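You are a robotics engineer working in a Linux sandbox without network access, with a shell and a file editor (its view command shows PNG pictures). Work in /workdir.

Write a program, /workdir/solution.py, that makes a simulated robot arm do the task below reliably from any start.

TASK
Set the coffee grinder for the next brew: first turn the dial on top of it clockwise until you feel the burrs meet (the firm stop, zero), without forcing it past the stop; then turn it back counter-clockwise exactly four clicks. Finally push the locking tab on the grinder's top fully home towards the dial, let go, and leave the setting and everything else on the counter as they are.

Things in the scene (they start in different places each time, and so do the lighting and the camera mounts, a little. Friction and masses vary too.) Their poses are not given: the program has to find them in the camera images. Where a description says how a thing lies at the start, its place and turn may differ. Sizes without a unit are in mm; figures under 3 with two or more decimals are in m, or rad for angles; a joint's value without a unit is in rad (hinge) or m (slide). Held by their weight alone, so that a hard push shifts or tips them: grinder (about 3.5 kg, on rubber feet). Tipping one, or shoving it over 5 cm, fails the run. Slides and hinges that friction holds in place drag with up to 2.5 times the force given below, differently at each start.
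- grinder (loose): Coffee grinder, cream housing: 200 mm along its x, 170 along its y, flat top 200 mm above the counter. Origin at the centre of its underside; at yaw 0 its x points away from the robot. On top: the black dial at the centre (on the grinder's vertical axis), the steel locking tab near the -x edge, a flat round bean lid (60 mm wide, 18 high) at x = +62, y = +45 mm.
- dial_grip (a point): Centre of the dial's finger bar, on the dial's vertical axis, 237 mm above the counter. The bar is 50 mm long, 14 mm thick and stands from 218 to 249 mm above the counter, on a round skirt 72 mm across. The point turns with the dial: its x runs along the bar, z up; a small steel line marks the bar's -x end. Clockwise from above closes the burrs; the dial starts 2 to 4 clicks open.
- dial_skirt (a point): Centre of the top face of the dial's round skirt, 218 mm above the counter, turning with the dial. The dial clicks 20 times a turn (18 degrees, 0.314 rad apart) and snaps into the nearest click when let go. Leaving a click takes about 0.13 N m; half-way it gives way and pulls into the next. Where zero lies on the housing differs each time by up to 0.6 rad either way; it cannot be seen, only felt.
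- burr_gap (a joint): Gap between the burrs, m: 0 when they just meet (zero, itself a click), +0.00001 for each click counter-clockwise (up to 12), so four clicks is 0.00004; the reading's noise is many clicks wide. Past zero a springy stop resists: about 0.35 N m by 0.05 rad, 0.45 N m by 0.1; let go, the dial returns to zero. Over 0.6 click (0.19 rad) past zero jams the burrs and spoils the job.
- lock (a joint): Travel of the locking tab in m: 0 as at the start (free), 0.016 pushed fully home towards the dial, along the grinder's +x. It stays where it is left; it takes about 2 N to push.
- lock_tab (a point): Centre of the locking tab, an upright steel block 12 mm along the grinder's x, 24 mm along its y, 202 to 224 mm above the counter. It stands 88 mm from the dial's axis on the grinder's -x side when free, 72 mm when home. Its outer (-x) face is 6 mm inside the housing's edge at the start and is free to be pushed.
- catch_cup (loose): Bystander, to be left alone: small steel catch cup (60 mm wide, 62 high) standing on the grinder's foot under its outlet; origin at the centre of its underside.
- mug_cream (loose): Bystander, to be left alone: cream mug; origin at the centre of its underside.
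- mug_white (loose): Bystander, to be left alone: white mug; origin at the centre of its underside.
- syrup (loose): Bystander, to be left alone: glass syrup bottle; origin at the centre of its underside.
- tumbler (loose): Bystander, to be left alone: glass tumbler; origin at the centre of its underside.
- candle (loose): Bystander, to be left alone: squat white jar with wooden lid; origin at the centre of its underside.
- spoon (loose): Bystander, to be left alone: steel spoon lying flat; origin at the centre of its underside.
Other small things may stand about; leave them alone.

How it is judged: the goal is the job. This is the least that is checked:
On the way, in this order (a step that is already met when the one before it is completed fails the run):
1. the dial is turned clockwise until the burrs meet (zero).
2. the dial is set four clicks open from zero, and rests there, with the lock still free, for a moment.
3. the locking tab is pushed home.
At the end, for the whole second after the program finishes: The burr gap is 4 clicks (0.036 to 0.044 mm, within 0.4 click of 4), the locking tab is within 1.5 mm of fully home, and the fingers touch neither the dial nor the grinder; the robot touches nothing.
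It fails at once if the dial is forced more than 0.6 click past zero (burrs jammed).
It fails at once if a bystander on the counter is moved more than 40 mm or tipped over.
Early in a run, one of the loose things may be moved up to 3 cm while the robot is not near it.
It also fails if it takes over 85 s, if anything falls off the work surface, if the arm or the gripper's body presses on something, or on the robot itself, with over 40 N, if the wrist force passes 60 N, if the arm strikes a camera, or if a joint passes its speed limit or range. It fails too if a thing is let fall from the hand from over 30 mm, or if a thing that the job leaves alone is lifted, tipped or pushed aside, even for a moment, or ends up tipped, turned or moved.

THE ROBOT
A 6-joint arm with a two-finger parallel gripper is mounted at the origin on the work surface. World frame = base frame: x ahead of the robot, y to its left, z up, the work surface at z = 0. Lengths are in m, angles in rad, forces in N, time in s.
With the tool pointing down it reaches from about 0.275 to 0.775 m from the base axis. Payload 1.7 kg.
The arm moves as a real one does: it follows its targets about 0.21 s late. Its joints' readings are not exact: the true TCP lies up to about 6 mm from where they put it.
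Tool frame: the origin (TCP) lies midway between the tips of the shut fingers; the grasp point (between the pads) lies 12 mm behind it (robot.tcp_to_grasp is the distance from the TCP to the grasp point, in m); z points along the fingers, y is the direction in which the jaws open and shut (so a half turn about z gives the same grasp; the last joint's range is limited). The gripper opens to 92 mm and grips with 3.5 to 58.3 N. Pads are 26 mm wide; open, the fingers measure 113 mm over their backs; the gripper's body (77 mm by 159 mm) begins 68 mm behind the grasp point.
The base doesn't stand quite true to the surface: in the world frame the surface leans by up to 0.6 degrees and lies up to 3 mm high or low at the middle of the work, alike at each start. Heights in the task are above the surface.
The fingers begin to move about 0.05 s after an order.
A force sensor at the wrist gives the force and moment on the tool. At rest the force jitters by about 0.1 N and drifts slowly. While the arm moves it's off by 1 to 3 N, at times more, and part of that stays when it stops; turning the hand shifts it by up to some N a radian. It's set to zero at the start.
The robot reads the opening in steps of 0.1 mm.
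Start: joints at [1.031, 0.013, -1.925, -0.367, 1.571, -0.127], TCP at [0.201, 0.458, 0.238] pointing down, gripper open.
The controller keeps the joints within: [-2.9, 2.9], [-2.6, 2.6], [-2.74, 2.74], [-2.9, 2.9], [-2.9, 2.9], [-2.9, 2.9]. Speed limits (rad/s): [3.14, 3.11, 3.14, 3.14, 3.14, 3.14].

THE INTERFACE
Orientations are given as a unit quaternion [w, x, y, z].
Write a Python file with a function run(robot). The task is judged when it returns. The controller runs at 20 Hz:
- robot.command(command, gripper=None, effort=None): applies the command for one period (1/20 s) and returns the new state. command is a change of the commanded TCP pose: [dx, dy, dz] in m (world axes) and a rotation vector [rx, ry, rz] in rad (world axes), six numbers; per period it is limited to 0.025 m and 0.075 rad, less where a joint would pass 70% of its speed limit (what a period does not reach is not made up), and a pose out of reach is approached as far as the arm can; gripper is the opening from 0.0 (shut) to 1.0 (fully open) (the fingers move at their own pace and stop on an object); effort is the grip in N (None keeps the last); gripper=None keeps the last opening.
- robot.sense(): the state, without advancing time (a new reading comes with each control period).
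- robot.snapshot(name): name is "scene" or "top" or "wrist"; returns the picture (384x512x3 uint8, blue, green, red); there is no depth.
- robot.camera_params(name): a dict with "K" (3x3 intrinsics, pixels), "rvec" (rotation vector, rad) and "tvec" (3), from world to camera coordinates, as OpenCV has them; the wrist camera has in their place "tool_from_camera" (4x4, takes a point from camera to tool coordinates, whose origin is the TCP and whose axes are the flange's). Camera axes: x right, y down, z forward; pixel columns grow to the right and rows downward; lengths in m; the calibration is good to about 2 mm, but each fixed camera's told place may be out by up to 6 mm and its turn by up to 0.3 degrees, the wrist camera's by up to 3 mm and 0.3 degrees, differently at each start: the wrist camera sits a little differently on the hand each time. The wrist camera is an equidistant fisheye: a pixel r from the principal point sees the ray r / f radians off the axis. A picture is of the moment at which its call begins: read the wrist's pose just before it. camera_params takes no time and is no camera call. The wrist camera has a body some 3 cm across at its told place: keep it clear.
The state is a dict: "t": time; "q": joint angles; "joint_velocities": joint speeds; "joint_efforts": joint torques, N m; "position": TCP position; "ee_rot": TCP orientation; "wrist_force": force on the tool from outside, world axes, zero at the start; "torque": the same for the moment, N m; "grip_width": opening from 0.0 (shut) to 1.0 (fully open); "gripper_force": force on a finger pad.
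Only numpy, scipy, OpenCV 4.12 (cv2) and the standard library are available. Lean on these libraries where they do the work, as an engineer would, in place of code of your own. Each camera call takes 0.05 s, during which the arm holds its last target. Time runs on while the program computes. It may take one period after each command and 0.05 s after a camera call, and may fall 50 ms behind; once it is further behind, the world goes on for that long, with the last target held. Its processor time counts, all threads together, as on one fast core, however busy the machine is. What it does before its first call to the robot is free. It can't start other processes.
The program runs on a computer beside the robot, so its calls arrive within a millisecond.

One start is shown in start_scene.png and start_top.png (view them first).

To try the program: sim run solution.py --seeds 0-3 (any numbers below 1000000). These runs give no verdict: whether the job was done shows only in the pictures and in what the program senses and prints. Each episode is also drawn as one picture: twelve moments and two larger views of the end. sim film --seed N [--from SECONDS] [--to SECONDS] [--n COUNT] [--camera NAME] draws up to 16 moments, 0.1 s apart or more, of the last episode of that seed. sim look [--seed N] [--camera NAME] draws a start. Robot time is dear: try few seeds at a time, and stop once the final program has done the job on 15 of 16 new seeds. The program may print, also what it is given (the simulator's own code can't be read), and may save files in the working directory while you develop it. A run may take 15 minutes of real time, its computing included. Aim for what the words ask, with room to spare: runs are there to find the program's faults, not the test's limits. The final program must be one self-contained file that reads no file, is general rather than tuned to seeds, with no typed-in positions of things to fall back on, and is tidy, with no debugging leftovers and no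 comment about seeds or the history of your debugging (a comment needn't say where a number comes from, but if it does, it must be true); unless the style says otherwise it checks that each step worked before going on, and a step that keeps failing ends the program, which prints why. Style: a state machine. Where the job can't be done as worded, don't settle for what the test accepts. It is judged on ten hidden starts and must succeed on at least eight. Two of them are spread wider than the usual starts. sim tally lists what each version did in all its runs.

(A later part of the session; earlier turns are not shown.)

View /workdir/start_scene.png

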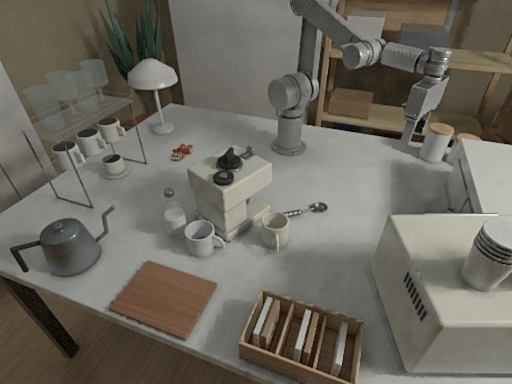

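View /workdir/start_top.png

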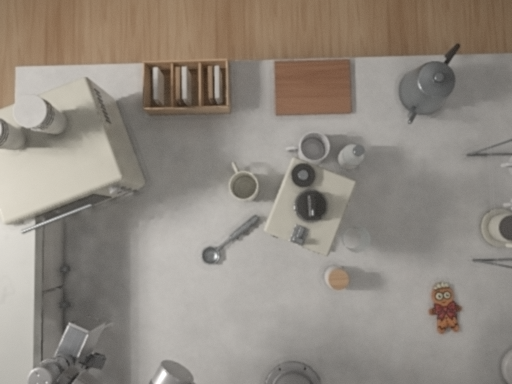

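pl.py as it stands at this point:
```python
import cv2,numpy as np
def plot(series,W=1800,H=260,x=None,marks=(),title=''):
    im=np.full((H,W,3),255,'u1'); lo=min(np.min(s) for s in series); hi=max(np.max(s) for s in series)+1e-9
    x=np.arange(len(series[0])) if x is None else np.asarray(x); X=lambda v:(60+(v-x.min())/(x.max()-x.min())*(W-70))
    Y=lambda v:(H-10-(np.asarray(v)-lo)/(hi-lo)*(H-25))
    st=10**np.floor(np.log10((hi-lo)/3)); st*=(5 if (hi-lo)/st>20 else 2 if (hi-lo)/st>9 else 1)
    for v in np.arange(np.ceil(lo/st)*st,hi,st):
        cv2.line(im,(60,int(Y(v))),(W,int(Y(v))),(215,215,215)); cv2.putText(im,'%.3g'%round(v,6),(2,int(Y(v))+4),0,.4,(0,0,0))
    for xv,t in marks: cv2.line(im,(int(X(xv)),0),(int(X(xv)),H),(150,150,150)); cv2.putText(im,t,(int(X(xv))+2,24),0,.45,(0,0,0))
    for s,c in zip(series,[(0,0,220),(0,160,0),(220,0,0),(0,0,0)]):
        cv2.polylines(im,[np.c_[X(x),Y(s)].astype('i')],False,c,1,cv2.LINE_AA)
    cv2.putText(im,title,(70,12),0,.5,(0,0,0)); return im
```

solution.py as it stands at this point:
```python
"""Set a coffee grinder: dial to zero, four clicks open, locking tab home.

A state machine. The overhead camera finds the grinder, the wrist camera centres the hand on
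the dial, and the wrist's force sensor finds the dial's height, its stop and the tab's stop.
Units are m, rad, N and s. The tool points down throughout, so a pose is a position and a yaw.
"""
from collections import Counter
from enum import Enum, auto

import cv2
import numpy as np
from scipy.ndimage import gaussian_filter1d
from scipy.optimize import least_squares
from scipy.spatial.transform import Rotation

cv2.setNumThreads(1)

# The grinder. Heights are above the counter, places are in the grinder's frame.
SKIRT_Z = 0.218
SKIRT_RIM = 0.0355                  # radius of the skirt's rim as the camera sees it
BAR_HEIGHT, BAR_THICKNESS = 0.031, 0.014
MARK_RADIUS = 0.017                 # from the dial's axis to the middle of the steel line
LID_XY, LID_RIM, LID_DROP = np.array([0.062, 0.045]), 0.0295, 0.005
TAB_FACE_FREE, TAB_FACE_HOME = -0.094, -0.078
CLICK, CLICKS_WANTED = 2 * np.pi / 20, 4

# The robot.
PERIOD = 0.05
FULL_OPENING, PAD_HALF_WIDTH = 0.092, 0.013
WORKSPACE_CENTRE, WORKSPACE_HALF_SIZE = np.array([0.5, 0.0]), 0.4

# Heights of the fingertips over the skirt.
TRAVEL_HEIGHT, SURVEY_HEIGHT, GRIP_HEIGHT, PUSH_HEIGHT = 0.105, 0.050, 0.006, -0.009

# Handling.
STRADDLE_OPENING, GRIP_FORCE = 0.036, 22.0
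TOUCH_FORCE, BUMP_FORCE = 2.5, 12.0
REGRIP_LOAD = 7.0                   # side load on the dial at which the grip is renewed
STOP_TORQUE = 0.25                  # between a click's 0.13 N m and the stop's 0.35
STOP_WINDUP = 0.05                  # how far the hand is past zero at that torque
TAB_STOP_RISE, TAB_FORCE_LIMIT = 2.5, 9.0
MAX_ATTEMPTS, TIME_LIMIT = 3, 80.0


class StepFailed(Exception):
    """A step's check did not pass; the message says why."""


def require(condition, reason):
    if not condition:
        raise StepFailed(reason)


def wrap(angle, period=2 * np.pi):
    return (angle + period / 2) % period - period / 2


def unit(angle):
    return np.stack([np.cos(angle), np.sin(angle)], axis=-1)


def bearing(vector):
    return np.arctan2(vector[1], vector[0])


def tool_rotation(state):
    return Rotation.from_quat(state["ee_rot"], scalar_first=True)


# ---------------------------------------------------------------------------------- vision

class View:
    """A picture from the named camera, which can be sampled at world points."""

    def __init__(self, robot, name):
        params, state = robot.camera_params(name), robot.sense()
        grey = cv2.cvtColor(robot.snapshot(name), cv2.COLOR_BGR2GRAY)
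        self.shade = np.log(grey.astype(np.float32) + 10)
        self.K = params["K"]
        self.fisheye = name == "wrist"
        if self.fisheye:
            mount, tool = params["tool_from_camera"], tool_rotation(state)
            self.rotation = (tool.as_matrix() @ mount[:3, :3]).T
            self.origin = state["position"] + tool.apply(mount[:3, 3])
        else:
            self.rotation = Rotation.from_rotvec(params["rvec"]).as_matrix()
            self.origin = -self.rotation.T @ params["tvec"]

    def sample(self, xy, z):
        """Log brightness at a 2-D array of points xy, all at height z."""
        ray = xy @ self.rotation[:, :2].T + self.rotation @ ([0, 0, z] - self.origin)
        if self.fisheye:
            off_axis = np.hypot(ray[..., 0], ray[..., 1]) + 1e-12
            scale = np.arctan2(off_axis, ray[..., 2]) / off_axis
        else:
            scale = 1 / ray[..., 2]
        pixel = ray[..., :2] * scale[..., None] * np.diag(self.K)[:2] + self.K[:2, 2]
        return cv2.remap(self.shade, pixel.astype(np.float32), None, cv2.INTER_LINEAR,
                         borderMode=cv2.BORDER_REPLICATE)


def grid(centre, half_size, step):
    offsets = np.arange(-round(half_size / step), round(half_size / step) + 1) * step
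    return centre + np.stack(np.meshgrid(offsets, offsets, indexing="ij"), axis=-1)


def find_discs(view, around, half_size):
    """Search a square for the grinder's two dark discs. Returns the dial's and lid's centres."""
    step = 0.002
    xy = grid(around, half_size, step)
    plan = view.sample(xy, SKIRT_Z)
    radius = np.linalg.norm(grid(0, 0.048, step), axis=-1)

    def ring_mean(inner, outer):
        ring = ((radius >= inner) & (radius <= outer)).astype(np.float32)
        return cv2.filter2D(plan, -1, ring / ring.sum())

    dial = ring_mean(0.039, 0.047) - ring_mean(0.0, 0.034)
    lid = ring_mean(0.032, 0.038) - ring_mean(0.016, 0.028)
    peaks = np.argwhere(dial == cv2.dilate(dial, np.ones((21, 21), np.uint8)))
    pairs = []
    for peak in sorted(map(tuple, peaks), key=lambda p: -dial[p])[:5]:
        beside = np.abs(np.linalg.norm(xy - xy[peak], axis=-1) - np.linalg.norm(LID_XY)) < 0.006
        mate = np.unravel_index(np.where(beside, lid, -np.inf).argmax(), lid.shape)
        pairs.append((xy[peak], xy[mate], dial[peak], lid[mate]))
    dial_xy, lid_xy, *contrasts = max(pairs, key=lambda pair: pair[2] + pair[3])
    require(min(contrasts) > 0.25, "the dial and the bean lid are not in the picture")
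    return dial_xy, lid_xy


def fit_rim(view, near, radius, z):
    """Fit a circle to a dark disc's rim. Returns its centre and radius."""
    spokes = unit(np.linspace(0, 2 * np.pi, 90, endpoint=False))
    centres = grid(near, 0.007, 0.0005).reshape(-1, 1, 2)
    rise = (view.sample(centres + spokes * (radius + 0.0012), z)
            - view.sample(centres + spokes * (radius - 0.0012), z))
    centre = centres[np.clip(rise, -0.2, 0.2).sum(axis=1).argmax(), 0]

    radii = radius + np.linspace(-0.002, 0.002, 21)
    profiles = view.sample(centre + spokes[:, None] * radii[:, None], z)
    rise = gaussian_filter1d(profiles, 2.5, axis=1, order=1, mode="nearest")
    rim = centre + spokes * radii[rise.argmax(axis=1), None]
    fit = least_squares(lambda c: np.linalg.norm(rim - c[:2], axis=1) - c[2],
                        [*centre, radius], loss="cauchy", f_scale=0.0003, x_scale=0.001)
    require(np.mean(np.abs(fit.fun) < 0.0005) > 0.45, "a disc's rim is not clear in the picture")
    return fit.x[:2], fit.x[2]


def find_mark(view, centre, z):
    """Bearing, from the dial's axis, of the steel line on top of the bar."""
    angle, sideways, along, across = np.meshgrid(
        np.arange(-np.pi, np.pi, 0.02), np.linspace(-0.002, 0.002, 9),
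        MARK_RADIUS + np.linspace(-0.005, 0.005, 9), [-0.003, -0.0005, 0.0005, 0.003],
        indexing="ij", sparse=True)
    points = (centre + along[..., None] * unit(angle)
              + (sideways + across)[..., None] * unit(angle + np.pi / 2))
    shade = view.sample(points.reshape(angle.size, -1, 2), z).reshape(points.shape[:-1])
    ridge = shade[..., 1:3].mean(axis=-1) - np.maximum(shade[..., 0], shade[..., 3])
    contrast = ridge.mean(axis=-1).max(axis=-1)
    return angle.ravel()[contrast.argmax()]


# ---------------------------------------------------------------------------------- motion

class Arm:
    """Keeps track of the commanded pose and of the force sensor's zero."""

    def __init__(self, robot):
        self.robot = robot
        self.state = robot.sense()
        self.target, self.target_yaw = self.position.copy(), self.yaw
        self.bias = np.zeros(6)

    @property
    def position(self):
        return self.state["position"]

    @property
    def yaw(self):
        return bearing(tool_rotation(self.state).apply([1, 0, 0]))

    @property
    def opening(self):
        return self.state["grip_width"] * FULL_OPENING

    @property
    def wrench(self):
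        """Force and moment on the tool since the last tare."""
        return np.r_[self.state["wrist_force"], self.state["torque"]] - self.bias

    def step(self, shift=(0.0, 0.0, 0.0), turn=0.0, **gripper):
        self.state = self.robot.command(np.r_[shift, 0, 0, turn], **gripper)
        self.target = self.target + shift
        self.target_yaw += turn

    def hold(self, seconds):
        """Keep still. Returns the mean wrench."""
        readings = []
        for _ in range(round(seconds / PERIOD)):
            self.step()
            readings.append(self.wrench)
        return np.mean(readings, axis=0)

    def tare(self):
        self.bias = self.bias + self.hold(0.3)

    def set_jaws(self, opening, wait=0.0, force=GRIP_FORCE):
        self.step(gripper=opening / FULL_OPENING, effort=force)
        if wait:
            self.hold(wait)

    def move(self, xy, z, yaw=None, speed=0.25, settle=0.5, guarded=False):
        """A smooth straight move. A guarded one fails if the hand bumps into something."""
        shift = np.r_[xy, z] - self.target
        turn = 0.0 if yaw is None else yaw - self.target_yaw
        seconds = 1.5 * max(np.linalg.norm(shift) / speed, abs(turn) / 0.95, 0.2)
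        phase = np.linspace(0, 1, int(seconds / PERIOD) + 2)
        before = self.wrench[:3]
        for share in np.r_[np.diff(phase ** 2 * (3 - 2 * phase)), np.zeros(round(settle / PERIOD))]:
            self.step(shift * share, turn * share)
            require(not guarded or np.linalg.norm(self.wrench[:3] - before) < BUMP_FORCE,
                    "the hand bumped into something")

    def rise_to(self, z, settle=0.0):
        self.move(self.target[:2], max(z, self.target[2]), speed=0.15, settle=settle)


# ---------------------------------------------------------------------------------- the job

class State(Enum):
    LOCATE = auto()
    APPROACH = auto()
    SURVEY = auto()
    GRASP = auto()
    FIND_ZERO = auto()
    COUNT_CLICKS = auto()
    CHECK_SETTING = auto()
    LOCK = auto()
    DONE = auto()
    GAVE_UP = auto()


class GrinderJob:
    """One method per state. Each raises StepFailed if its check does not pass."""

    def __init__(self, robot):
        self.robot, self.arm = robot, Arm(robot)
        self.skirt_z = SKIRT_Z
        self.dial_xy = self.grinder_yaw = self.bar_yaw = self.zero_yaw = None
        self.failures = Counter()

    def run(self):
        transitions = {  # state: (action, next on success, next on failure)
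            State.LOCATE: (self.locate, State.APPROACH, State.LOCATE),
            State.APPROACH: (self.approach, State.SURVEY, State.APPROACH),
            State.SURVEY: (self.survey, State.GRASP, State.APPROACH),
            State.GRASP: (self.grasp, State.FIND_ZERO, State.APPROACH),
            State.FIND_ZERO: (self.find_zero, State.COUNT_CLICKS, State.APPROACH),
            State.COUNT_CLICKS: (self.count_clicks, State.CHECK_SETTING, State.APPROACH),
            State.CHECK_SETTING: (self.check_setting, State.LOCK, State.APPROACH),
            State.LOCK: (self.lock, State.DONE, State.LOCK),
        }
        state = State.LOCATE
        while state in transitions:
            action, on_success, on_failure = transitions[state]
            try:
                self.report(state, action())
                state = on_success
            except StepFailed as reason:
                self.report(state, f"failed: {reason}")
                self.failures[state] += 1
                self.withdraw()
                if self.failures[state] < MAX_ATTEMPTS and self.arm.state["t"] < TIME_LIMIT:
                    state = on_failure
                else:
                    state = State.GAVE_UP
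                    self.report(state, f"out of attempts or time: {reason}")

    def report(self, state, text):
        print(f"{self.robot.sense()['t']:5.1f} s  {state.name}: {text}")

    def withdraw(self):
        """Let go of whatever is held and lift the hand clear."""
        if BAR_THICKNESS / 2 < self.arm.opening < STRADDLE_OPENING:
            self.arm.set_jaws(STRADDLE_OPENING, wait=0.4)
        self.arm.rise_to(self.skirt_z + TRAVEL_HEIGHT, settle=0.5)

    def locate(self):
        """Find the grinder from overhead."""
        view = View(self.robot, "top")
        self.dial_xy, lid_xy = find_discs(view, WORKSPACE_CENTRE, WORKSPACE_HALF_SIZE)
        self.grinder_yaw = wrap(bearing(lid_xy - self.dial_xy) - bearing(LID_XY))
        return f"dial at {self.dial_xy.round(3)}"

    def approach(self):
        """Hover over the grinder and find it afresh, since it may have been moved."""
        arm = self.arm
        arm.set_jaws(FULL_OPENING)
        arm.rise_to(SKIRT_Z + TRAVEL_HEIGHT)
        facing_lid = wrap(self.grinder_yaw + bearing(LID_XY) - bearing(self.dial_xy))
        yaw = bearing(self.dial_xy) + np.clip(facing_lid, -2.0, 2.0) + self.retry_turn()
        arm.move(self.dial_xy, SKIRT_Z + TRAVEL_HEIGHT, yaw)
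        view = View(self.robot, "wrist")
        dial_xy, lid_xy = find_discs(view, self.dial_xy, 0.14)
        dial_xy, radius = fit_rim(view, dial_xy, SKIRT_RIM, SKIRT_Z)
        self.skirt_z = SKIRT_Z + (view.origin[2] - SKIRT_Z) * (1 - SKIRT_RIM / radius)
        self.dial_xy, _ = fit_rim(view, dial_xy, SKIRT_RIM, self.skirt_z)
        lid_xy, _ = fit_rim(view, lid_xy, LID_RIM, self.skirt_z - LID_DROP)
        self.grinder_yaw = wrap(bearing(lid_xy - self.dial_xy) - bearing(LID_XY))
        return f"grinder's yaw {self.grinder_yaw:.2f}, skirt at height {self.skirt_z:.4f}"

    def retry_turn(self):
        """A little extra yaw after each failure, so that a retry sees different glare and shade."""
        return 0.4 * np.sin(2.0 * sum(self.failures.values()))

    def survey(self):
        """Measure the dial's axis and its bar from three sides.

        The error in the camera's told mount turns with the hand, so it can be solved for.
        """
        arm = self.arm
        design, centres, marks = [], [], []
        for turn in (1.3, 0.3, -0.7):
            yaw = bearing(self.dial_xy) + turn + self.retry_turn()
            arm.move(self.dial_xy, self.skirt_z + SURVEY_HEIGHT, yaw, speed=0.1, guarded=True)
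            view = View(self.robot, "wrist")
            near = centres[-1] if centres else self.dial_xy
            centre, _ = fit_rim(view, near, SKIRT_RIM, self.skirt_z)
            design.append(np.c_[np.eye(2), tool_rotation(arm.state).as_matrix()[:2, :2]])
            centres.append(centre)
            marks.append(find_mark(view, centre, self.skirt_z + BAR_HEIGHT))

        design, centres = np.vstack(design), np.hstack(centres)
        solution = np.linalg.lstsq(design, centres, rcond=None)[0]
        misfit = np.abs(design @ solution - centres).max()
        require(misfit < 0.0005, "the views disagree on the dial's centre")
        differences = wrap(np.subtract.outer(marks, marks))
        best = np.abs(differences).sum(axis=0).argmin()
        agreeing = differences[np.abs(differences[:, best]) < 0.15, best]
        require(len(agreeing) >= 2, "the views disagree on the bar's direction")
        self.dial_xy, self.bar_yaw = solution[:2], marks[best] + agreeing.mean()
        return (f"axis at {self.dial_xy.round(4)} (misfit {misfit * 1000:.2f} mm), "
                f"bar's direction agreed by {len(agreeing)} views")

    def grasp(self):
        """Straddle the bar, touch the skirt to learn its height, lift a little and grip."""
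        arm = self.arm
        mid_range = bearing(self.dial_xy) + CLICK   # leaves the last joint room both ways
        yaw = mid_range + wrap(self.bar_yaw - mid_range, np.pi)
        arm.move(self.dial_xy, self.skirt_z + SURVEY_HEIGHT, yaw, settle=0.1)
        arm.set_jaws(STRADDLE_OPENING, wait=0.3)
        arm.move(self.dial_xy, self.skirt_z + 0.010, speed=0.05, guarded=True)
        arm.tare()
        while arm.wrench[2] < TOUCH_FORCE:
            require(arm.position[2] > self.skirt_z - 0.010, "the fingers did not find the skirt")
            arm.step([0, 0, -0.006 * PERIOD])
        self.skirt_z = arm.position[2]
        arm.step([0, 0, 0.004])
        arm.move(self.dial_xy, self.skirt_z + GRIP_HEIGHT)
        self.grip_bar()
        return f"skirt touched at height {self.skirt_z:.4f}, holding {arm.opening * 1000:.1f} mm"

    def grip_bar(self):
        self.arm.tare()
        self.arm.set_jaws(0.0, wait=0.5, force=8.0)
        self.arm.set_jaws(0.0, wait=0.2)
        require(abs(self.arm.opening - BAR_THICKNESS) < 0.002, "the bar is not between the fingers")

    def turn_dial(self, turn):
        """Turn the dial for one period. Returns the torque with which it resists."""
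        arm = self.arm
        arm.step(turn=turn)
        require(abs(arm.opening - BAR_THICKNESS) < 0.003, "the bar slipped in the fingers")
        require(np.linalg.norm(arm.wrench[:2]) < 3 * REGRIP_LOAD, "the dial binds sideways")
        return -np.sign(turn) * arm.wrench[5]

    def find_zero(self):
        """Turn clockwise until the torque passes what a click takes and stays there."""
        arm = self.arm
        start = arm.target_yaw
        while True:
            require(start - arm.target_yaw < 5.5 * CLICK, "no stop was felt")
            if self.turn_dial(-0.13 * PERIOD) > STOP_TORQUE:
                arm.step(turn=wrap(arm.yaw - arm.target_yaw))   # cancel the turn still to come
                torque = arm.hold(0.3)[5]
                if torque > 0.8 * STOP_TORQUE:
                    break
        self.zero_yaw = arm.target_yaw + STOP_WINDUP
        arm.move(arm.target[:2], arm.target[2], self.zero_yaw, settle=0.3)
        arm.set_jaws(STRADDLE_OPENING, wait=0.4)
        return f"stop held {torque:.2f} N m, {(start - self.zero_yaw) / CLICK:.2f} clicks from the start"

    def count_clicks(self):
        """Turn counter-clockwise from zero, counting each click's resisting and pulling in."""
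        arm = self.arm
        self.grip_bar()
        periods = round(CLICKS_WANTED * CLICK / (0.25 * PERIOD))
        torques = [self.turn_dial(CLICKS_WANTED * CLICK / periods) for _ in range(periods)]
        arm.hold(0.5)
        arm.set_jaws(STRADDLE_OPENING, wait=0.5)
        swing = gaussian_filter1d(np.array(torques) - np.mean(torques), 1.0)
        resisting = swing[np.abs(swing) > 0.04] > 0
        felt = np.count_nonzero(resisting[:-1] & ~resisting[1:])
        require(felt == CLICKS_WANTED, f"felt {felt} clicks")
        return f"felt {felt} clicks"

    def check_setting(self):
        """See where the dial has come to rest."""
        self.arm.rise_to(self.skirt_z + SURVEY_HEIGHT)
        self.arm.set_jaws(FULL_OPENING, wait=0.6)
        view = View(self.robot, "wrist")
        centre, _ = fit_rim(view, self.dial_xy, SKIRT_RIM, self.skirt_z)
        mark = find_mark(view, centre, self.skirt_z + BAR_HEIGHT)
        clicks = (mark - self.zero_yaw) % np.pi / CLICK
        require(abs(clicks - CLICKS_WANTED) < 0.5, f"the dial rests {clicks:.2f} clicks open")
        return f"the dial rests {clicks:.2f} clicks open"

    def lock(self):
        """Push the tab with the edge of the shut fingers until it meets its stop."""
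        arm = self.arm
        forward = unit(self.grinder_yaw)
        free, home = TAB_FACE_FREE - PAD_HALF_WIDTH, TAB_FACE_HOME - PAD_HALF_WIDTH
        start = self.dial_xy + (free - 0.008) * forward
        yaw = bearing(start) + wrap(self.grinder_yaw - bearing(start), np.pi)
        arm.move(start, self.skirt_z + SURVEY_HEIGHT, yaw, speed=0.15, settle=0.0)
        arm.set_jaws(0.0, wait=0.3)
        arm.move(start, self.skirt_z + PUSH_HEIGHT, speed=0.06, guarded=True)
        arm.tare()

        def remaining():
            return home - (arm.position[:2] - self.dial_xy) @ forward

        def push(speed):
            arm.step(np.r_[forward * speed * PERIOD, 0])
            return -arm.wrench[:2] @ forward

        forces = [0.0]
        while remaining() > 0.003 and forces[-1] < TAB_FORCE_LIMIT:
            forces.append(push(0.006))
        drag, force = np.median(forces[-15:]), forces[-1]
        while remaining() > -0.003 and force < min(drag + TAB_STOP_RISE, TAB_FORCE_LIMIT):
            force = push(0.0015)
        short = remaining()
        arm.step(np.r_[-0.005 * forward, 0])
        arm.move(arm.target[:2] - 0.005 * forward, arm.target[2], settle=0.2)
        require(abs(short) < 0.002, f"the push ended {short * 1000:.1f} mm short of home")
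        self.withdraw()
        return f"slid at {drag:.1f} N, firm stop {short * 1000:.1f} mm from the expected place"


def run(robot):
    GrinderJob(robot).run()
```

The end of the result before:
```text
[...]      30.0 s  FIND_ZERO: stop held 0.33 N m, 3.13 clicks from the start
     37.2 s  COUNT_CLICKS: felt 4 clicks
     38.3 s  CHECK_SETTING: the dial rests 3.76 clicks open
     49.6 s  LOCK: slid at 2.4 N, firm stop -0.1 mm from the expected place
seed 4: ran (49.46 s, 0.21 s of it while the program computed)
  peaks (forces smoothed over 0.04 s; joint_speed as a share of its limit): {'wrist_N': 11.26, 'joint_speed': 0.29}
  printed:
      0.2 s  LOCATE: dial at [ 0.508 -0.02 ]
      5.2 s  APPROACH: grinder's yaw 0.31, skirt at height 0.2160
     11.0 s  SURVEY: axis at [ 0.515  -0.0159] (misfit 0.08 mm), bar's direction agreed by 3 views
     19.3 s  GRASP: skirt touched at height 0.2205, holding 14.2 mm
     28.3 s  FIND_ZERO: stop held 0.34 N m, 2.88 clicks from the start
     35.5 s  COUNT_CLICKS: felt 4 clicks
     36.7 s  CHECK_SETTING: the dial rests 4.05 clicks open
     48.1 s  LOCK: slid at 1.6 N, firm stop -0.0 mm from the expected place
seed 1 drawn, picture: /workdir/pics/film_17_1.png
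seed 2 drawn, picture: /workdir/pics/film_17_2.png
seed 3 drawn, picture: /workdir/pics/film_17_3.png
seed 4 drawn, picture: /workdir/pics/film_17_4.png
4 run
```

```bash
cd /workdir; cat > t4.py <<'E'
import pickle,glob,sys
from solution import *; from pl import plot
ims=[];rows=[]
for f in sorted(glob.glob('d/r_*')):
    d=pickle.load(open(f,'rb')); L=[l[1] for l in d['log'] if l[1]['t']>12]
    t=np.array([l['t'] for l in L]); F=np.array([l['wrist_force'] for l in L]); T=np.array([l['torque'] for l in L])
    ims+=[plot(F.T,x=t,title=f,H=200),plot([T[:,2]],x=t,title='Tz',H=180)]
    rows.append(np.hstack([cv2.resize(i[2][60:330,130:400],(380,380)) for i in d['ims'][-5:]]))
    k=np.argmax(T[:,2]); print(f,(L[k]['position'][:2]-d['c'])*1e3,T[k,2],np.linalg.norm(F[k,:2]))
cv2.imwrite('v.png',np.vstack(ims)); cv2.imwrite('w.png',np.vstack(rows))
E
python3 t4.py
```

View /workdir/v.png

View /workdir/w.png

```text
d/r_0.515_-0.016.pkl [0.13300402 0.2481686 ] 0.374381087328837 4.405960171003039
d/r_0.524_0.025.pkl [0.1488583  0.17662861] 0.38697251667153365 5.51194560158481
d/r_0.533_-0.134.pkl [0.1007232  0.06579507] 0.3573730766838745 6.516210120390604
d/r_0.575_0.092.pkl [0.17348529 0.2555448 ] 0.34049496370820725 4.43216591374825
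```

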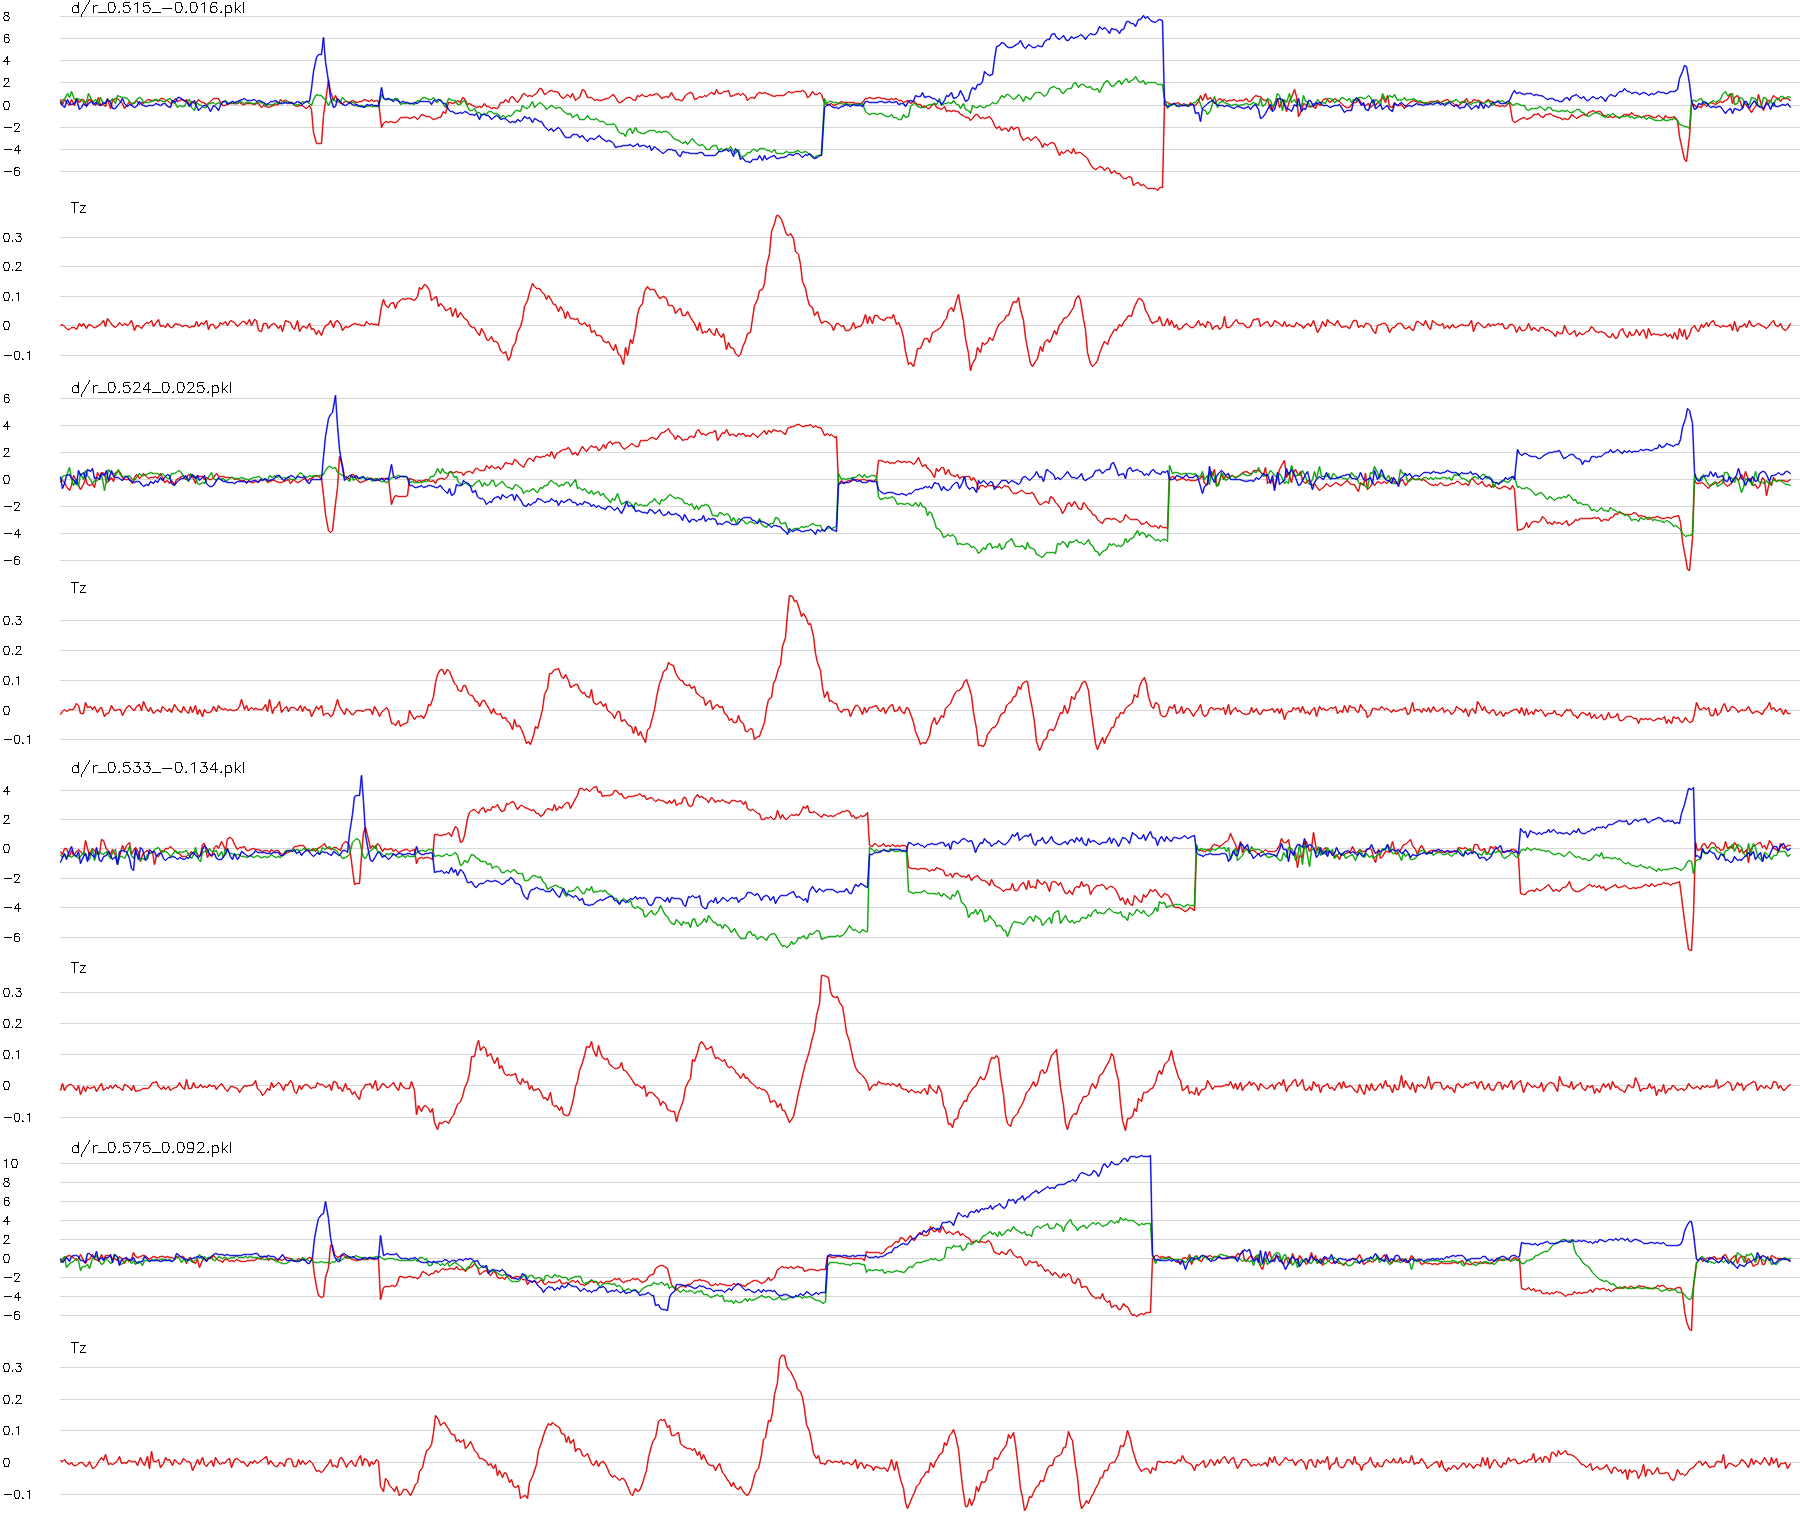

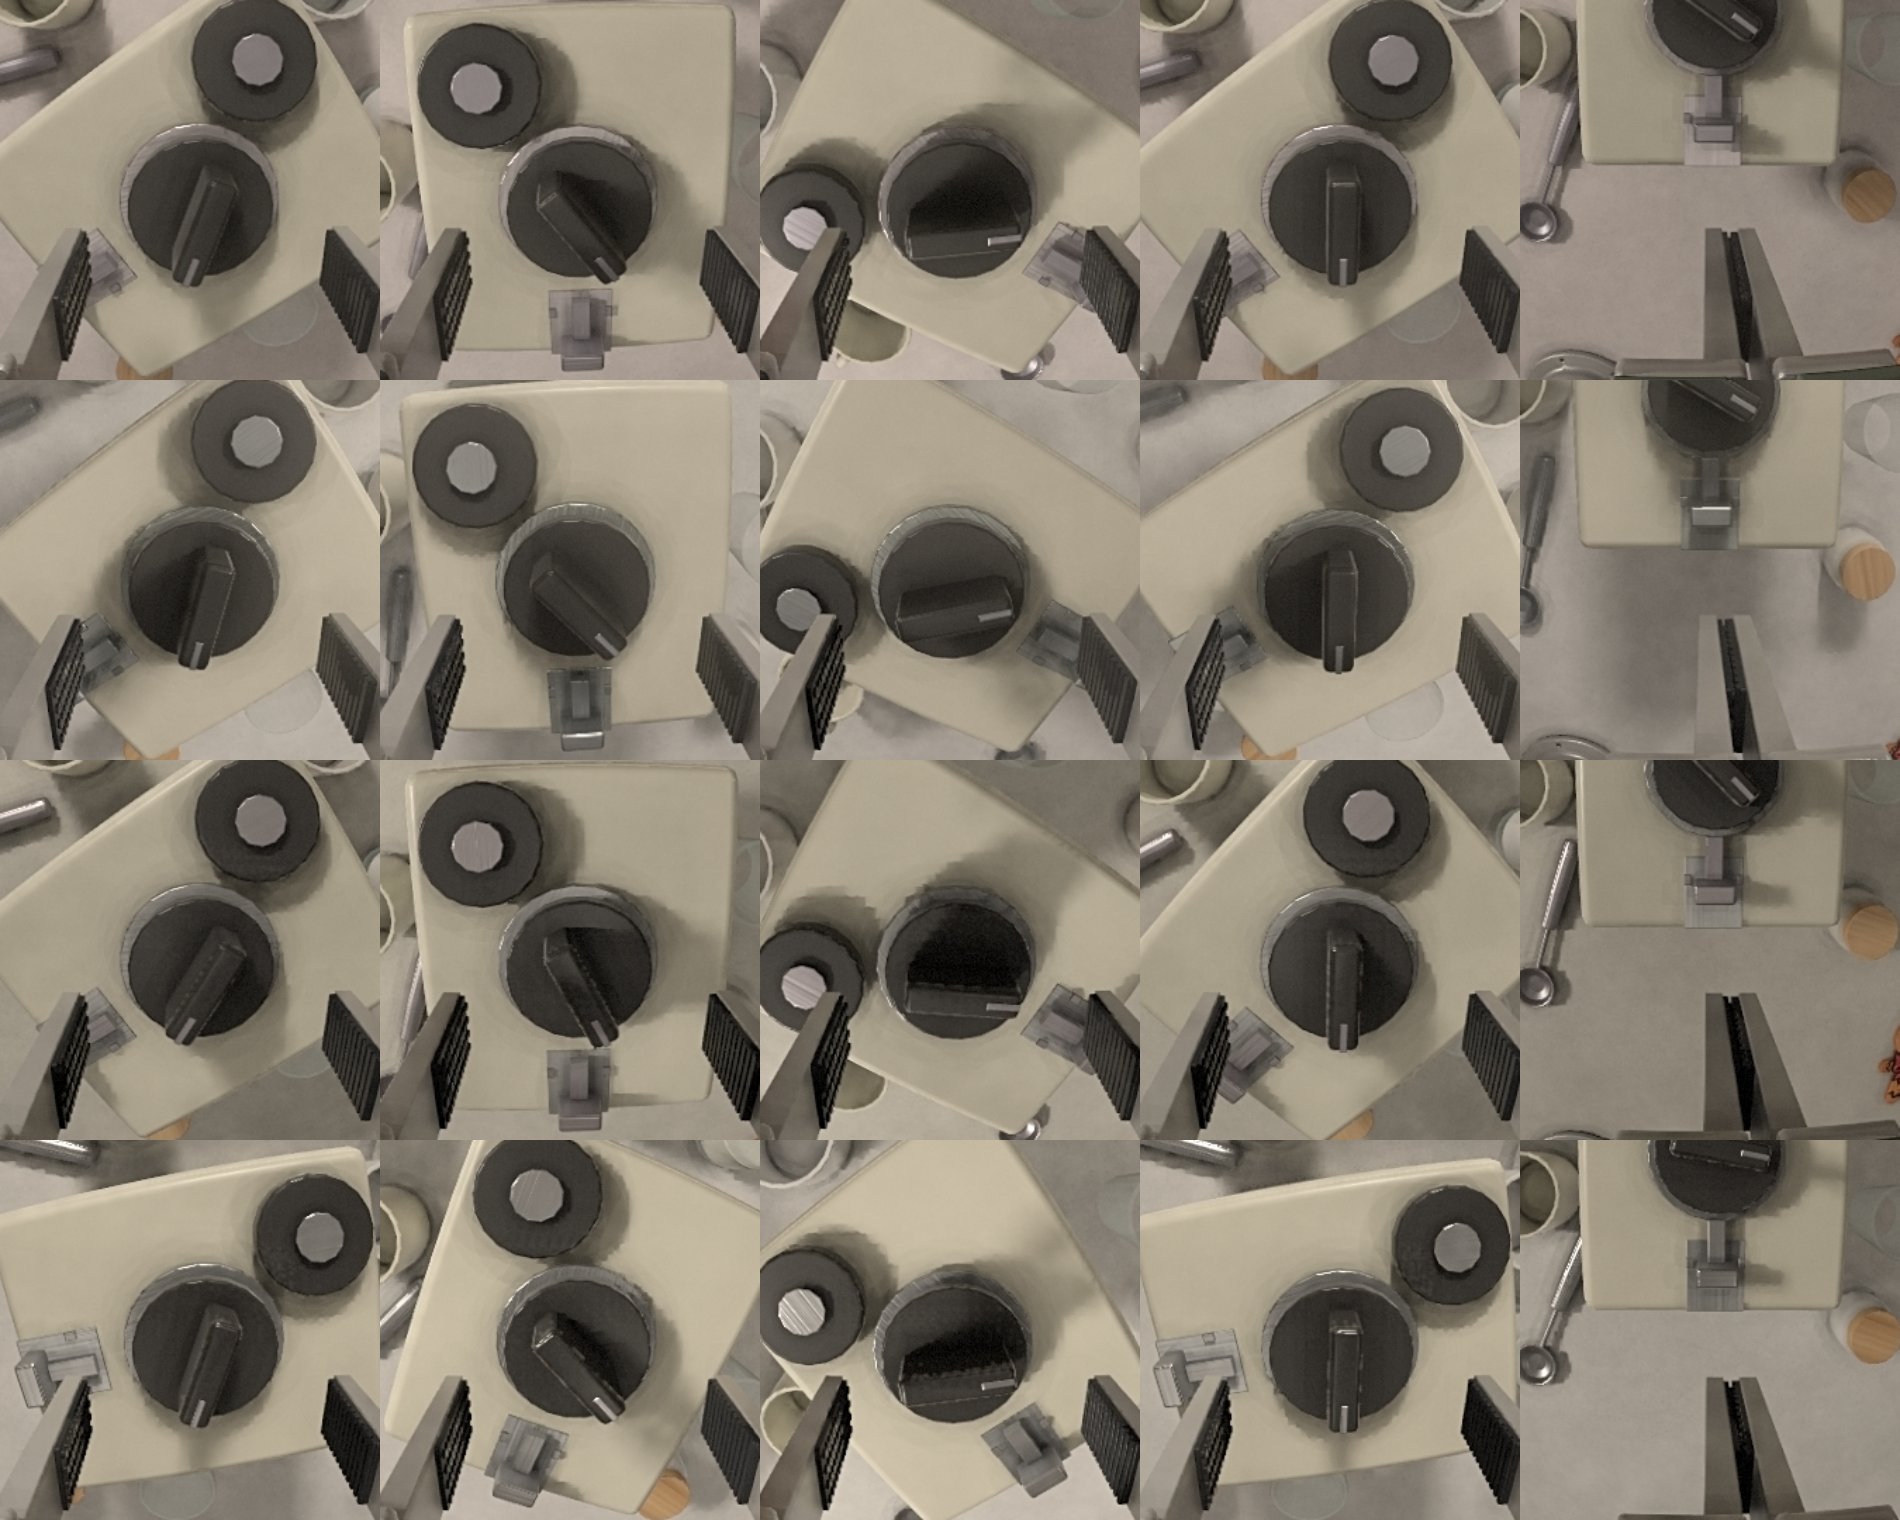

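```bash
cd /workdir; python3 - <<'E'
s=open('solution.py').read()
old=s[s.index("def find_mark"):s.index("# ---------------------------------------------------------------------------------- motion")]
new='''def find_mark(view, centre, z):
    """Bearing, from the dial's axis, of the steel line on top of the bar."""
    angles = np.arange(-np.pi, np.pi, 0.01)
    along = MARK_RADIUS + np.linspace(-0.004, 0.004, 9)
    lines = centre + unit(angles)[:, None] * along[:, None]

    def brightness(*sideways):
        normals = unit(angles + np.pi / 2)[:, None]
        return np.mean([view.sample(lines + normals * offset, z) for offset in sideways], axis=0)

    flanks = np.maximum(brightness(-0.004, -0.003), brightness(0.003, 0.004))
    ridge = (brightness(-0.001, 0.0, 0.001) - flanks).mean(axis=1)
    ridge = gaussian_filter1d(ridge, 3, mode="wrap")
    return angles[ridge.argmax()]


'''
s=s.replace(old,new)
s=s.replace('''REGRIP_LOAD = 7.0                   # side load on the dial at which the grip is renewed
''','''SIDE_LOAD_LIMIT = 20.0              # on the dial while it is turned
''').replace("3 * REGRIP_LOAD","SIDE_LOAD_LIMIT")
s=s.replace("for turn in (1.3, 0.3, -0.7):","for turn in (-0.7, 0.3, 1.3):")
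s=s.replace("MAX_ATTEMPTS, TIME_LIMIT = 3, 80.0","MAX_ATTEMPTS, LAST_RETRY_TIME = 3, 72.0").replace('self.arm.state["t"] < TIME_LIMIT','self.arm.state["t"] < LAST_RETRY_TIME')
s=s.replace('''        self.failures = Counter()
''','''        self.tab_drag = 0.0
        self.failures = Counter()
''')
s=s.replace('''        drag, force = np.median(forces[-15:]), forces[-1]
        while remaining() > -0.003 and force < min(drag + TAB_STOP_RISE, TAB_FORCE_LIMIT):
            force = push(0.0015)
''','''        self.tab_drag = max(self.tab_drag, np.median(forces[-15:]))
        stop_force = min(self.tab_drag + TAB_STOP_RISE, TAB_FORCE_LIMIT)
        while remaining() > -0.003 and forces[-1] < stop_force:
            forces.append(push(0.0015))
''')
s=s.replace('''        require(abs(short) < 0.002, f"the push ended {short * 1000:.1f} mm short of home")
        self.withdraw()
        return f"slid at {drag:.1f} N, firm stop {short * 1000:.1f} mm from the expected place"''','''        require(short > -0.003, "the tab's stop was not felt")
        require(short < 0.001, f"the tab stopped {short * 1000:.1f} mm short of home")
        self.withdraw()
        return f"slid at {self.tab_drag:.1f} N, stop {abs(short) * 1000:.1f} mm from where expected"''')
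s=s.replace('''        return f"stop held {torque:.2f} N m, {(start - self.zero_yaw) / CLICK:.2f} clicks from the start"''','''        return f"stop held {torque:.2f} N m after {(start - self.zero_yaw) / CLICK:.2f} clicks"''')
open('solution.py','w').write(s)
E
cat > t5.py <<'E'
import pickle,glob,sys,re
src=open('solution.py').read()
src=src.replace("    return angles[ridge.argmax()]","    DBG.append('ridge %.2f/%.2f'%(ridge.max(),ridge[abs(wrap(angles-angles[ridge.argmax()]))>.25].max()))\n    return angles[ridge.argmax()]")
src=src.replace("    return fit.x[:2], fit.x[2]","    DBG.append('rim %.2f r%.1f'%(np.mean(np.abs(fit.fun) < 0.0005),fit.x[2]*1e3))\n    return fit.x[:2], fit.x[2]")
src=src.replace("    return dial_xy, lid_xy\n","    DBG.append('con %.2f %.2f'%tuple(contrasts))\n    return dial_xy, lid_xy\n")
DBG=[]; exec(src)
class Fake:
    def __init__(s,i,gain=1): s.i=i; s.g=gain
    def camera_params(s,n): return s.i[3]
    def sense(s): return s.i[1]
    def snapshot(s,n): return np.clip(s.i[2]*float(s.g)+(s.g!=1)*np.random.randn(*s.i[2].shape)*2,0,255).astype('u1')
for f in sorted(glob.glob('d/r_*')):
  d=pickle.load(open(f,'rb'))
  for g in (1,.45):
    print(f,g); I=d['ims']; DBG.clear()
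    find_discs(View(Fake(I[0],g),'top'),WORKSPACE_CENTRE,.4)
    v=View(Fake(I[1],g),'wrist'); c,l=find_discs(v,d['c']+[.03,.02],.14); fit_rim(v,c,SKIRT_RIM,SKIRT_Z); fit_rim(v,l,LID_RIM,d['z']-.007); print('  ',DBG)
    for i in I[2:-1]:
        DBG.clear(); v=View(Fake(i,g),'wrist'); c,r=fit_rim(v,d['c'],SKIRT_RIM,d['z']); m=find_mark(v,c,d['z']+BAR_HEIGHT)
        print('   %.2f'%((m-d['zero'])%np.pi/CLICK),DBG,(tool_rotation(i[1]).as_matrix()[:2,:2].T@(c-d['c'])*1e3).round(2))
E
python3 t5.py
```

```text
d/r_0.515_-0.016.pkl 1
   ['con 0.78 0.78', 'con 0.78 0.69', 'rim 0.86 r35.2', 'rim 0.92 r29.2']
   3.00 ['rim 0.87 r34.8', 'ridge 0.48/0.06'] [0.79 0.01]
   2.90 ['rim 0.72 r34.7', 'ridge 0.50/0.04'] [0.73 0.08]
   2.84 ['rim 0.90 r34.6', 'ridge 0.53/0.03'] [0.76 0.06]
   3.95 ['rim 0.83 r34.8', 'ridge 0.51/0.06'] [0.75 0.01]
d/r_0.515_-0.016.pkl 0.45
   ['con 0.70 0.71', 'con 0.69 0.63', 'rim 0.84 r35.3', 'rim 0.90 r29.2']
   3.00 ['rim 0.86 r34.8', 'ridge 0.43/0.06'] [ 0.79 -0.02]
   2.90 ['rim 0.71 r34.7', 'ridge 0.45/0.05'] [0.71 0.1 ]
   2.84 ['rim 0.89 r34.6', 'ridge 0.48/0.04'] [0.7  0.05]
   3.95 ['rim 0.82 r34.8', 'ridge 0.46/0.05'] [0.73 0.03]
d/r_0.524_0.025.pkl 1
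   ['con 0.85 0.75', 'con 0.74 0.57', 'rim 0.78 r35.6', 'rim 0.93 r29.5']
   3.00 ['rim 0.78 r35.2', 'ridge 0.52/0.05'] [-1.95 -1.81]
   2.87 ['rim 0.83 r35.2', 'ridge 0.47/0.02'] [-2.08 -1.85]
   2.81 ['rim 0.87 r35.2', 'ridge 0.47/0.08'] [-1.95 -1.84]
   3.96 ['rim 0.72 r35.2', 'ridge 0.57/0.18'] [-1.99 -1.76]
d/r_0.524_0.025.pkl 0.45
   ['con 0.76 0.68', 'con 0.66 0.52', 'rim 0.66 r35.5', 'rim 0.93 r29.5']
   3.00 ['rim 0.78 r35.2', 'ridge 0.45/0.04'] [-1.98 -1.79]
   2.91 ['rim 0.86 r35.2', 'ridge 0.42/0.02'] [-2.03 -1.87]
   2.81 ['rim 0.84 r35.2', 'ridge 0.42/0.06'] [-1.98 -1.82]
   3.96 ['rim 0.72 r35.2', 'ridge 0.48/0.15'] [-2.01 -1.75]
d/r_0.533_-0.134.pkl 1
   ['con 0.84 0.80', 'con 0.83 0.75', 'rim 0.82 r35.8', 'rim 0.93 r29.5']
   3.03 ['rim 0.83 r35.3', 'ridge 0.60/0.08'] [-0.88  0.21]
   2.87 ['rim 0.92 r35.2', 'ridge 0.68/0.24'] [-0.9   0.23]
   2.78 ['rim 0.93 r35.2', 'ridge 0.53/0.04'] [-0.89  0.24]
   3.92 ['rim 0.82 r35.3', 'ridge 0.63/0.16'] [-0.86  0.24]
d/r_0.533_-0.134.pkl 0.45
   ['con 0.75 0.72', 'con 0.73 0.67', 'rim 0.81 r35.8', 'rim 0.94 r29.5']
   3.03 ['rim 0.81 r35.3', 'ridge 0.53/0.07'] [-0.92  0.24]
   2.87 ['rim 0.80 r35.2', 'ridge 0.58/0.20'] [-0.9   0.27]
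   2.78 ['rim 0.90 r35.2', 'ridge 0.47/0.03'] [-0.89  0.21]
   3.92 ['rim 0.79 r35.3', 'ridge 0.55/0.14'] [-0.82  0.27]
d/r_0.575_0.092.pkl 1
   ['con 0.80 0.81', 'con 0.88 0.82', 'rim 0.83 r35.4', 'rim 0.90 r29.4']
   2.98 ['rim 0.83 r35.1', 'ridge 0.60/0.10'] [-2.78  0.68]
   2.89 ['rim 0.83 r35.0', 'ridge 0.59/0.05'] [-2.76  0.82]
   2.76 ['rim 0.91 r34.9', 'ridge 0.50/0.02'] [-2.73  0.8 ]
   3.94 ['rim 0.82 r35.2', 'ridge 0.59/0.12'] [-2.71  0.81]
d/r_0.575_0.092.pkl 0.45
   ['con 0.71 0.72', 'con 0.78 0.74', 'rim 0.84 r35.4', 'rim 0.92 r29.4']
   2.95 ['rim 0.83 r35.1', 'ridge 0.55/0.08'] [-2.75  0.73]
   2.89 ['rim 0.84 r35.0', 'ridge 0.54/0.05'] [-2.75  0.79]
   2.76 ['rim 0.93 r34.9', 'ridge 0.45/0.03'] [-2.74  0.8 ]
   3.94 ['rim 0.81 r35.2', 'ridge 0.54/0.10'] [-2.73  0.79]
```

```bash
cd /workdir; python3 - <<'E'
s=open('solution.py').read()
s=s.replace('''SKIRT_RIM = 0.0355                  # radius of the skirt's rim as the camera sees it
''','''SKIRT_RIM, SKIRT_DROP = 0.0355, 0.0025      # visible rim: radius, depth below the skirt's top
LID_RIM, LID_DROP = 0.0295, 0.0075          # the same for the bean lid
LID_XY = np.array([0.062, 0.045])
''').replace('''LID_XY, LID_RIM, LID_DROP = np.array([0.062, 0.045]), 0.0295, 0.005
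''','').replace("MARK_RADIUS = 0.017                 #","MARK_RADIUS = 0.017                         #")
s=s.replace('''        dial_xy, radius = fit_rim(view, dial_xy, SKIRT_RIM, SKIRT_Z)
        self.skirt_z = SKIRT_Z + (view.origin[2] - SKIRT_Z) * (1 - SKIRT_RIM / radius)
        self.dial_xy, _ = fit_rim(view, dial_xy, SKIRT_RIM, self.skirt_z)
''','''        dial_xy, radius = fit_rim(view, dial_xy, SKIRT_RIM, SKIRT_Z - SKIRT_DROP)
        distance = view.origin[2] - (SKIRT_Z - SKIRT_DROP)
        self.skirt_z = SKIRT_Z + distance * (1 - SKIRT_RIM / radius)    # from its apparent size
        self.dial_xy, _ = fit_rim(view, dial_xy, SKIRT_RIM, self.skirt_z - SKIRT_DROP)
''')
s=s.replace('''            view = View(self.robot, "wrist")
            near = centres[-1] if centres else self.dial_xy
            centre, _ = fit_rim(view, near, SKIRT_RIM, self.skirt_z)
''','''            centre, mark = self.look_at_dial()
''').replace("marks.append(find_mark(view, centre, self.skirt_z + BAR_HEIGHT))","marks.append(mark)")
s=s.replace('''        view = View(self.robot, "wrist")
        centre, _ = fit_rim(view, self.dial_xy, SKIRT_RIM, self.skirt_z)
        mark = find_mark(view, centre, self.skirt_z + BAR_HEIGHT)
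''','''        _, mark = self.look_at_dial()
''')
s=s.replace('''    def survey(self):''','''    def look_at_dial(self):
        """The dial's centre and the bearing of its mark, as the wrist camera sees them now."""
        view = View(self.robot, "wrist")
        centre, _ = fit_rim(view, self.dial_xy, SKIRT_RIM, self.skirt_z - SKIRT_DROP)
        return centre, find_mark(view, centre, self.skirt_z + BAR_HEIGHT)

    def survey(self):''')
s=s.replace("centres = grid(near, 0.007, 0.0005)","centres = grid(near, 0.010, 0.0005)")
open('solution.py','w').write(s)
E
sed -i "s/fit_rim(v,d\['c'\],SKIRT_RIM,d\['z'\])/fit_rim(v,d['c']+[.004,-.004],SKIRT_RIM,d['z']-SKIRT_DROP)/; s/for g in (1,.45)/for g in (1,)/" t5.py; python3 t5.py; sim run solution.py --seeds 100-103
```

```text
d/r_0.515_-0.016.pkl 1
   ['con 0.78 0.78', 'con 0.78 0.69', 'rim 0.86 r35.2', 'rim 0.92 r29.2']
   2.90 ['rim 0.84 r35.2', 'ridge 0.49/0.04'] [-0.27  0.19]
   3.00 ['rim 0.72 r35.1', 'ridge 0.51/0.06'] [-0.18  0.2 ]
   3.03 ['rim 0.90 r35.1', 'ridge 0.54/0.04'] [-0.25  0.22]
   3.92 ['rim 0.86 r35.2', 'ridge 0.52/0.07'] [-0.28  0.22]
d/r_0.524_0.025.pkl 1
   ['con 0.85 0.75', 'con 0.74 0.57', 'rim 0.78 r35.6', 'rim 0.93 r29.5']
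   2.91 ['rim 0.79 r35.7', 'ridge 0.53/0.04'] [-2.93 -1.59]
   3.00 ['rim 0.84 r35.6', 'ridge 0.47/0.02'] [-3.05 -1.7 ]
   3.00 ['rim 0.90 r35.6', 'ridge 0.47/0.07'] [-3.01 -1.71]
   3.92 ['rim 0.77 r35.7', 'ridge 0.57/0.20'] [-2.97 -1.58]
d/r_0.533_-0.134.pkl 1
   ['con 0.84 0.80', 'con 0.83 0.75', 'rim 0.82 r35.8', 'rim 0.93 r29.5']
   2.91 ['rim 0.83 r35.7', 'ridge 0.61/0.08'] [-1.94  0.39]
   2.94 ['rim 0.91 r35.6', 'ridge 0.68/0.28'] [-1.87  0.39]
   2.94 ['rim 0.94 r35.6', 'ridge 0.54/0.05'] [-1.89  0.37]
   3.89 ['rim 0.87 r35.7', 'ridge 0.63/0.17'] [-1.83  0.4 ]
d/r_0.575_0.092.pkl 1
   ['con 0.80 0.81', 'con 0.88 0.82', 'rim 0.83 r35.4', 'rim 0.90 r29.4']
   2.89 ['rim 0.89 r35.5', 'ridge 0.61/0.08'] [-3.72  0.9 ]
   2.95 ['rim 0.82 r35.4', 'ridge 0.60/0.05'] [-3.73  0.99]
   2.95 ['rim 0.89 r35.4', 'ridge 0.51/0.02'] [-3.74  0.95]
   3.90 ['rim 0.80 r35.6', 'ridge 0.61/0.12'] [-3.71  0.95]
seed 100: ran (51.42 s, 0.12 s of it while the program computed)
  peaks (forces smoothed over 0.04 s; joint_speed as a share of its limit): {'wrist_N': 8.15, 'joint_speed': 0.3}
  printed:
      0.2 s  LOCATE: dial at [0.498 0.076]
      4.6 s  APPROACH: grinder's yaw -0.11, skirt at height 0.2199
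     11.2 s  SURVEY: axis at [0.5001 0.0875] (misfit 0.01 mm), bar's direction agreed by 3 views
     18.6 s  GRASP: skirt touched at height 0.2196, holding 14.0 mm
     30.0 s  FIND_ZERO: stop held 0.30 N m after 3.89 clicks
     37.2 s  COUNT_CLICKS: felt 4 clicks
     38.4 s  CHECK_SETTING: the dial rests 3.89 clicks open
     50.1 s  LOCK: slid at 1.5 N, stop 0.1 mm from where expected
seed 101: ran (51.99 s, 0.24 s of it while the program computed)
  peaks (forces smoothed over 0.04 s; joint_speed as a share of its limit): {'wrist_N': 8.38, 'joint_speed': 0.3}
  printed:
      0.2 s  LOCATE: dial at [0.542 0.054]
      5.0 s  APPROACH: grinder's yaw -0.13, skirt at height 0.2207
     11.6 s  SURVEY: axis at [0.544  0.0587] (misfit 0.06 mm), bar's direction agreed by 3 views
     18.9 s  GRASP: skirt touched at height 0.2202, holding 14.0 mm
     30.5 s  FIND_ZERO: stop held 0.33 N m after 3.95 clicks
     37.7 s  COUNT_CLICKS: felt 4 clicks
     38.8 s  CHECK_SETTING: the dial rests 3.90 clicks open
     50.7 s  LOCK: slid at 2.9 N, stop 0.2 mm from where expected
seed 102: ran (49.1 s, 0.15 s of it while the program computed)
  peaks (forces smoothed over 0.04 s; joint_speed as a share of its limit): {'wrist_N': 9.78, 'joint_speed': 0.31}
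  printed:
      0.1 s  LOCATE: dial at [0.496 0.096]
      4.5 s  APPROACH: grinder's yaw -0.20, skirt at height 0.2169
     10.8 s  SURVEY: axis at [0.4929 0.0964] (misfit 0.01 mm), bar's direction agreed by 3 views
     17.9 s  GRASP: skirt touched at height 0.2194, holding 14.0 mm
     27.0 s  FIND_ZERO: stop held 0.35 N m after 2.94 clicks
     34.2 s  COUNT_CLICKS: felt 4 clicks
     35.4 s  CHECK_SETTING: the dial rests 3.90 clicks open
     47.8 s  LOCK: slid at 3.5 N, stop 0.1 mm from where expected
seed 103: ran (51.0 s, 0.25 s of it while the program computed)
  peaks (forces smoothed over 0.04 s; joint_speed as a share of its limit): {'wrist_N': 16.02, 'joint_speed': 0.3}
  printed:
      0.2 s  LOCATE: dial at [ 0.512 -0.156]
      6.0 s  APPROACH: grinder's yaw -0.56, skirt at height 0.2216
     12.6 s  SURVEY: axis at [ 0.5142 -0.1636] (misfit 0.02 mm), bar's direction agreed by 3 views
     19.4 s  GRASP: skirt touched at height 0.2216, holding 14.0 mm
     28.6 s  FIND_ZERO: stop held 0.30 N m after 2.92 clicks
     35.8 s  COUNT_CLICKS: felt 4 clicks
     36.9 s  CHECK_SETTING: the dial rests 3.88 clicks open
     49.7 s  LOCK: slid at 3.3 N, stop 0.1 mm from where expected
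seed 100 drawn, picture: /workdir/pics/film_21_100.png
seed 101 drawn, picture: /workdir/pics/film_21_101.png
seed 102 drawn, picture: /workdir/pics/film_21_102.png
seed 103 drawn, picture: /workdir/pics/film_21_103.png
4 run
```

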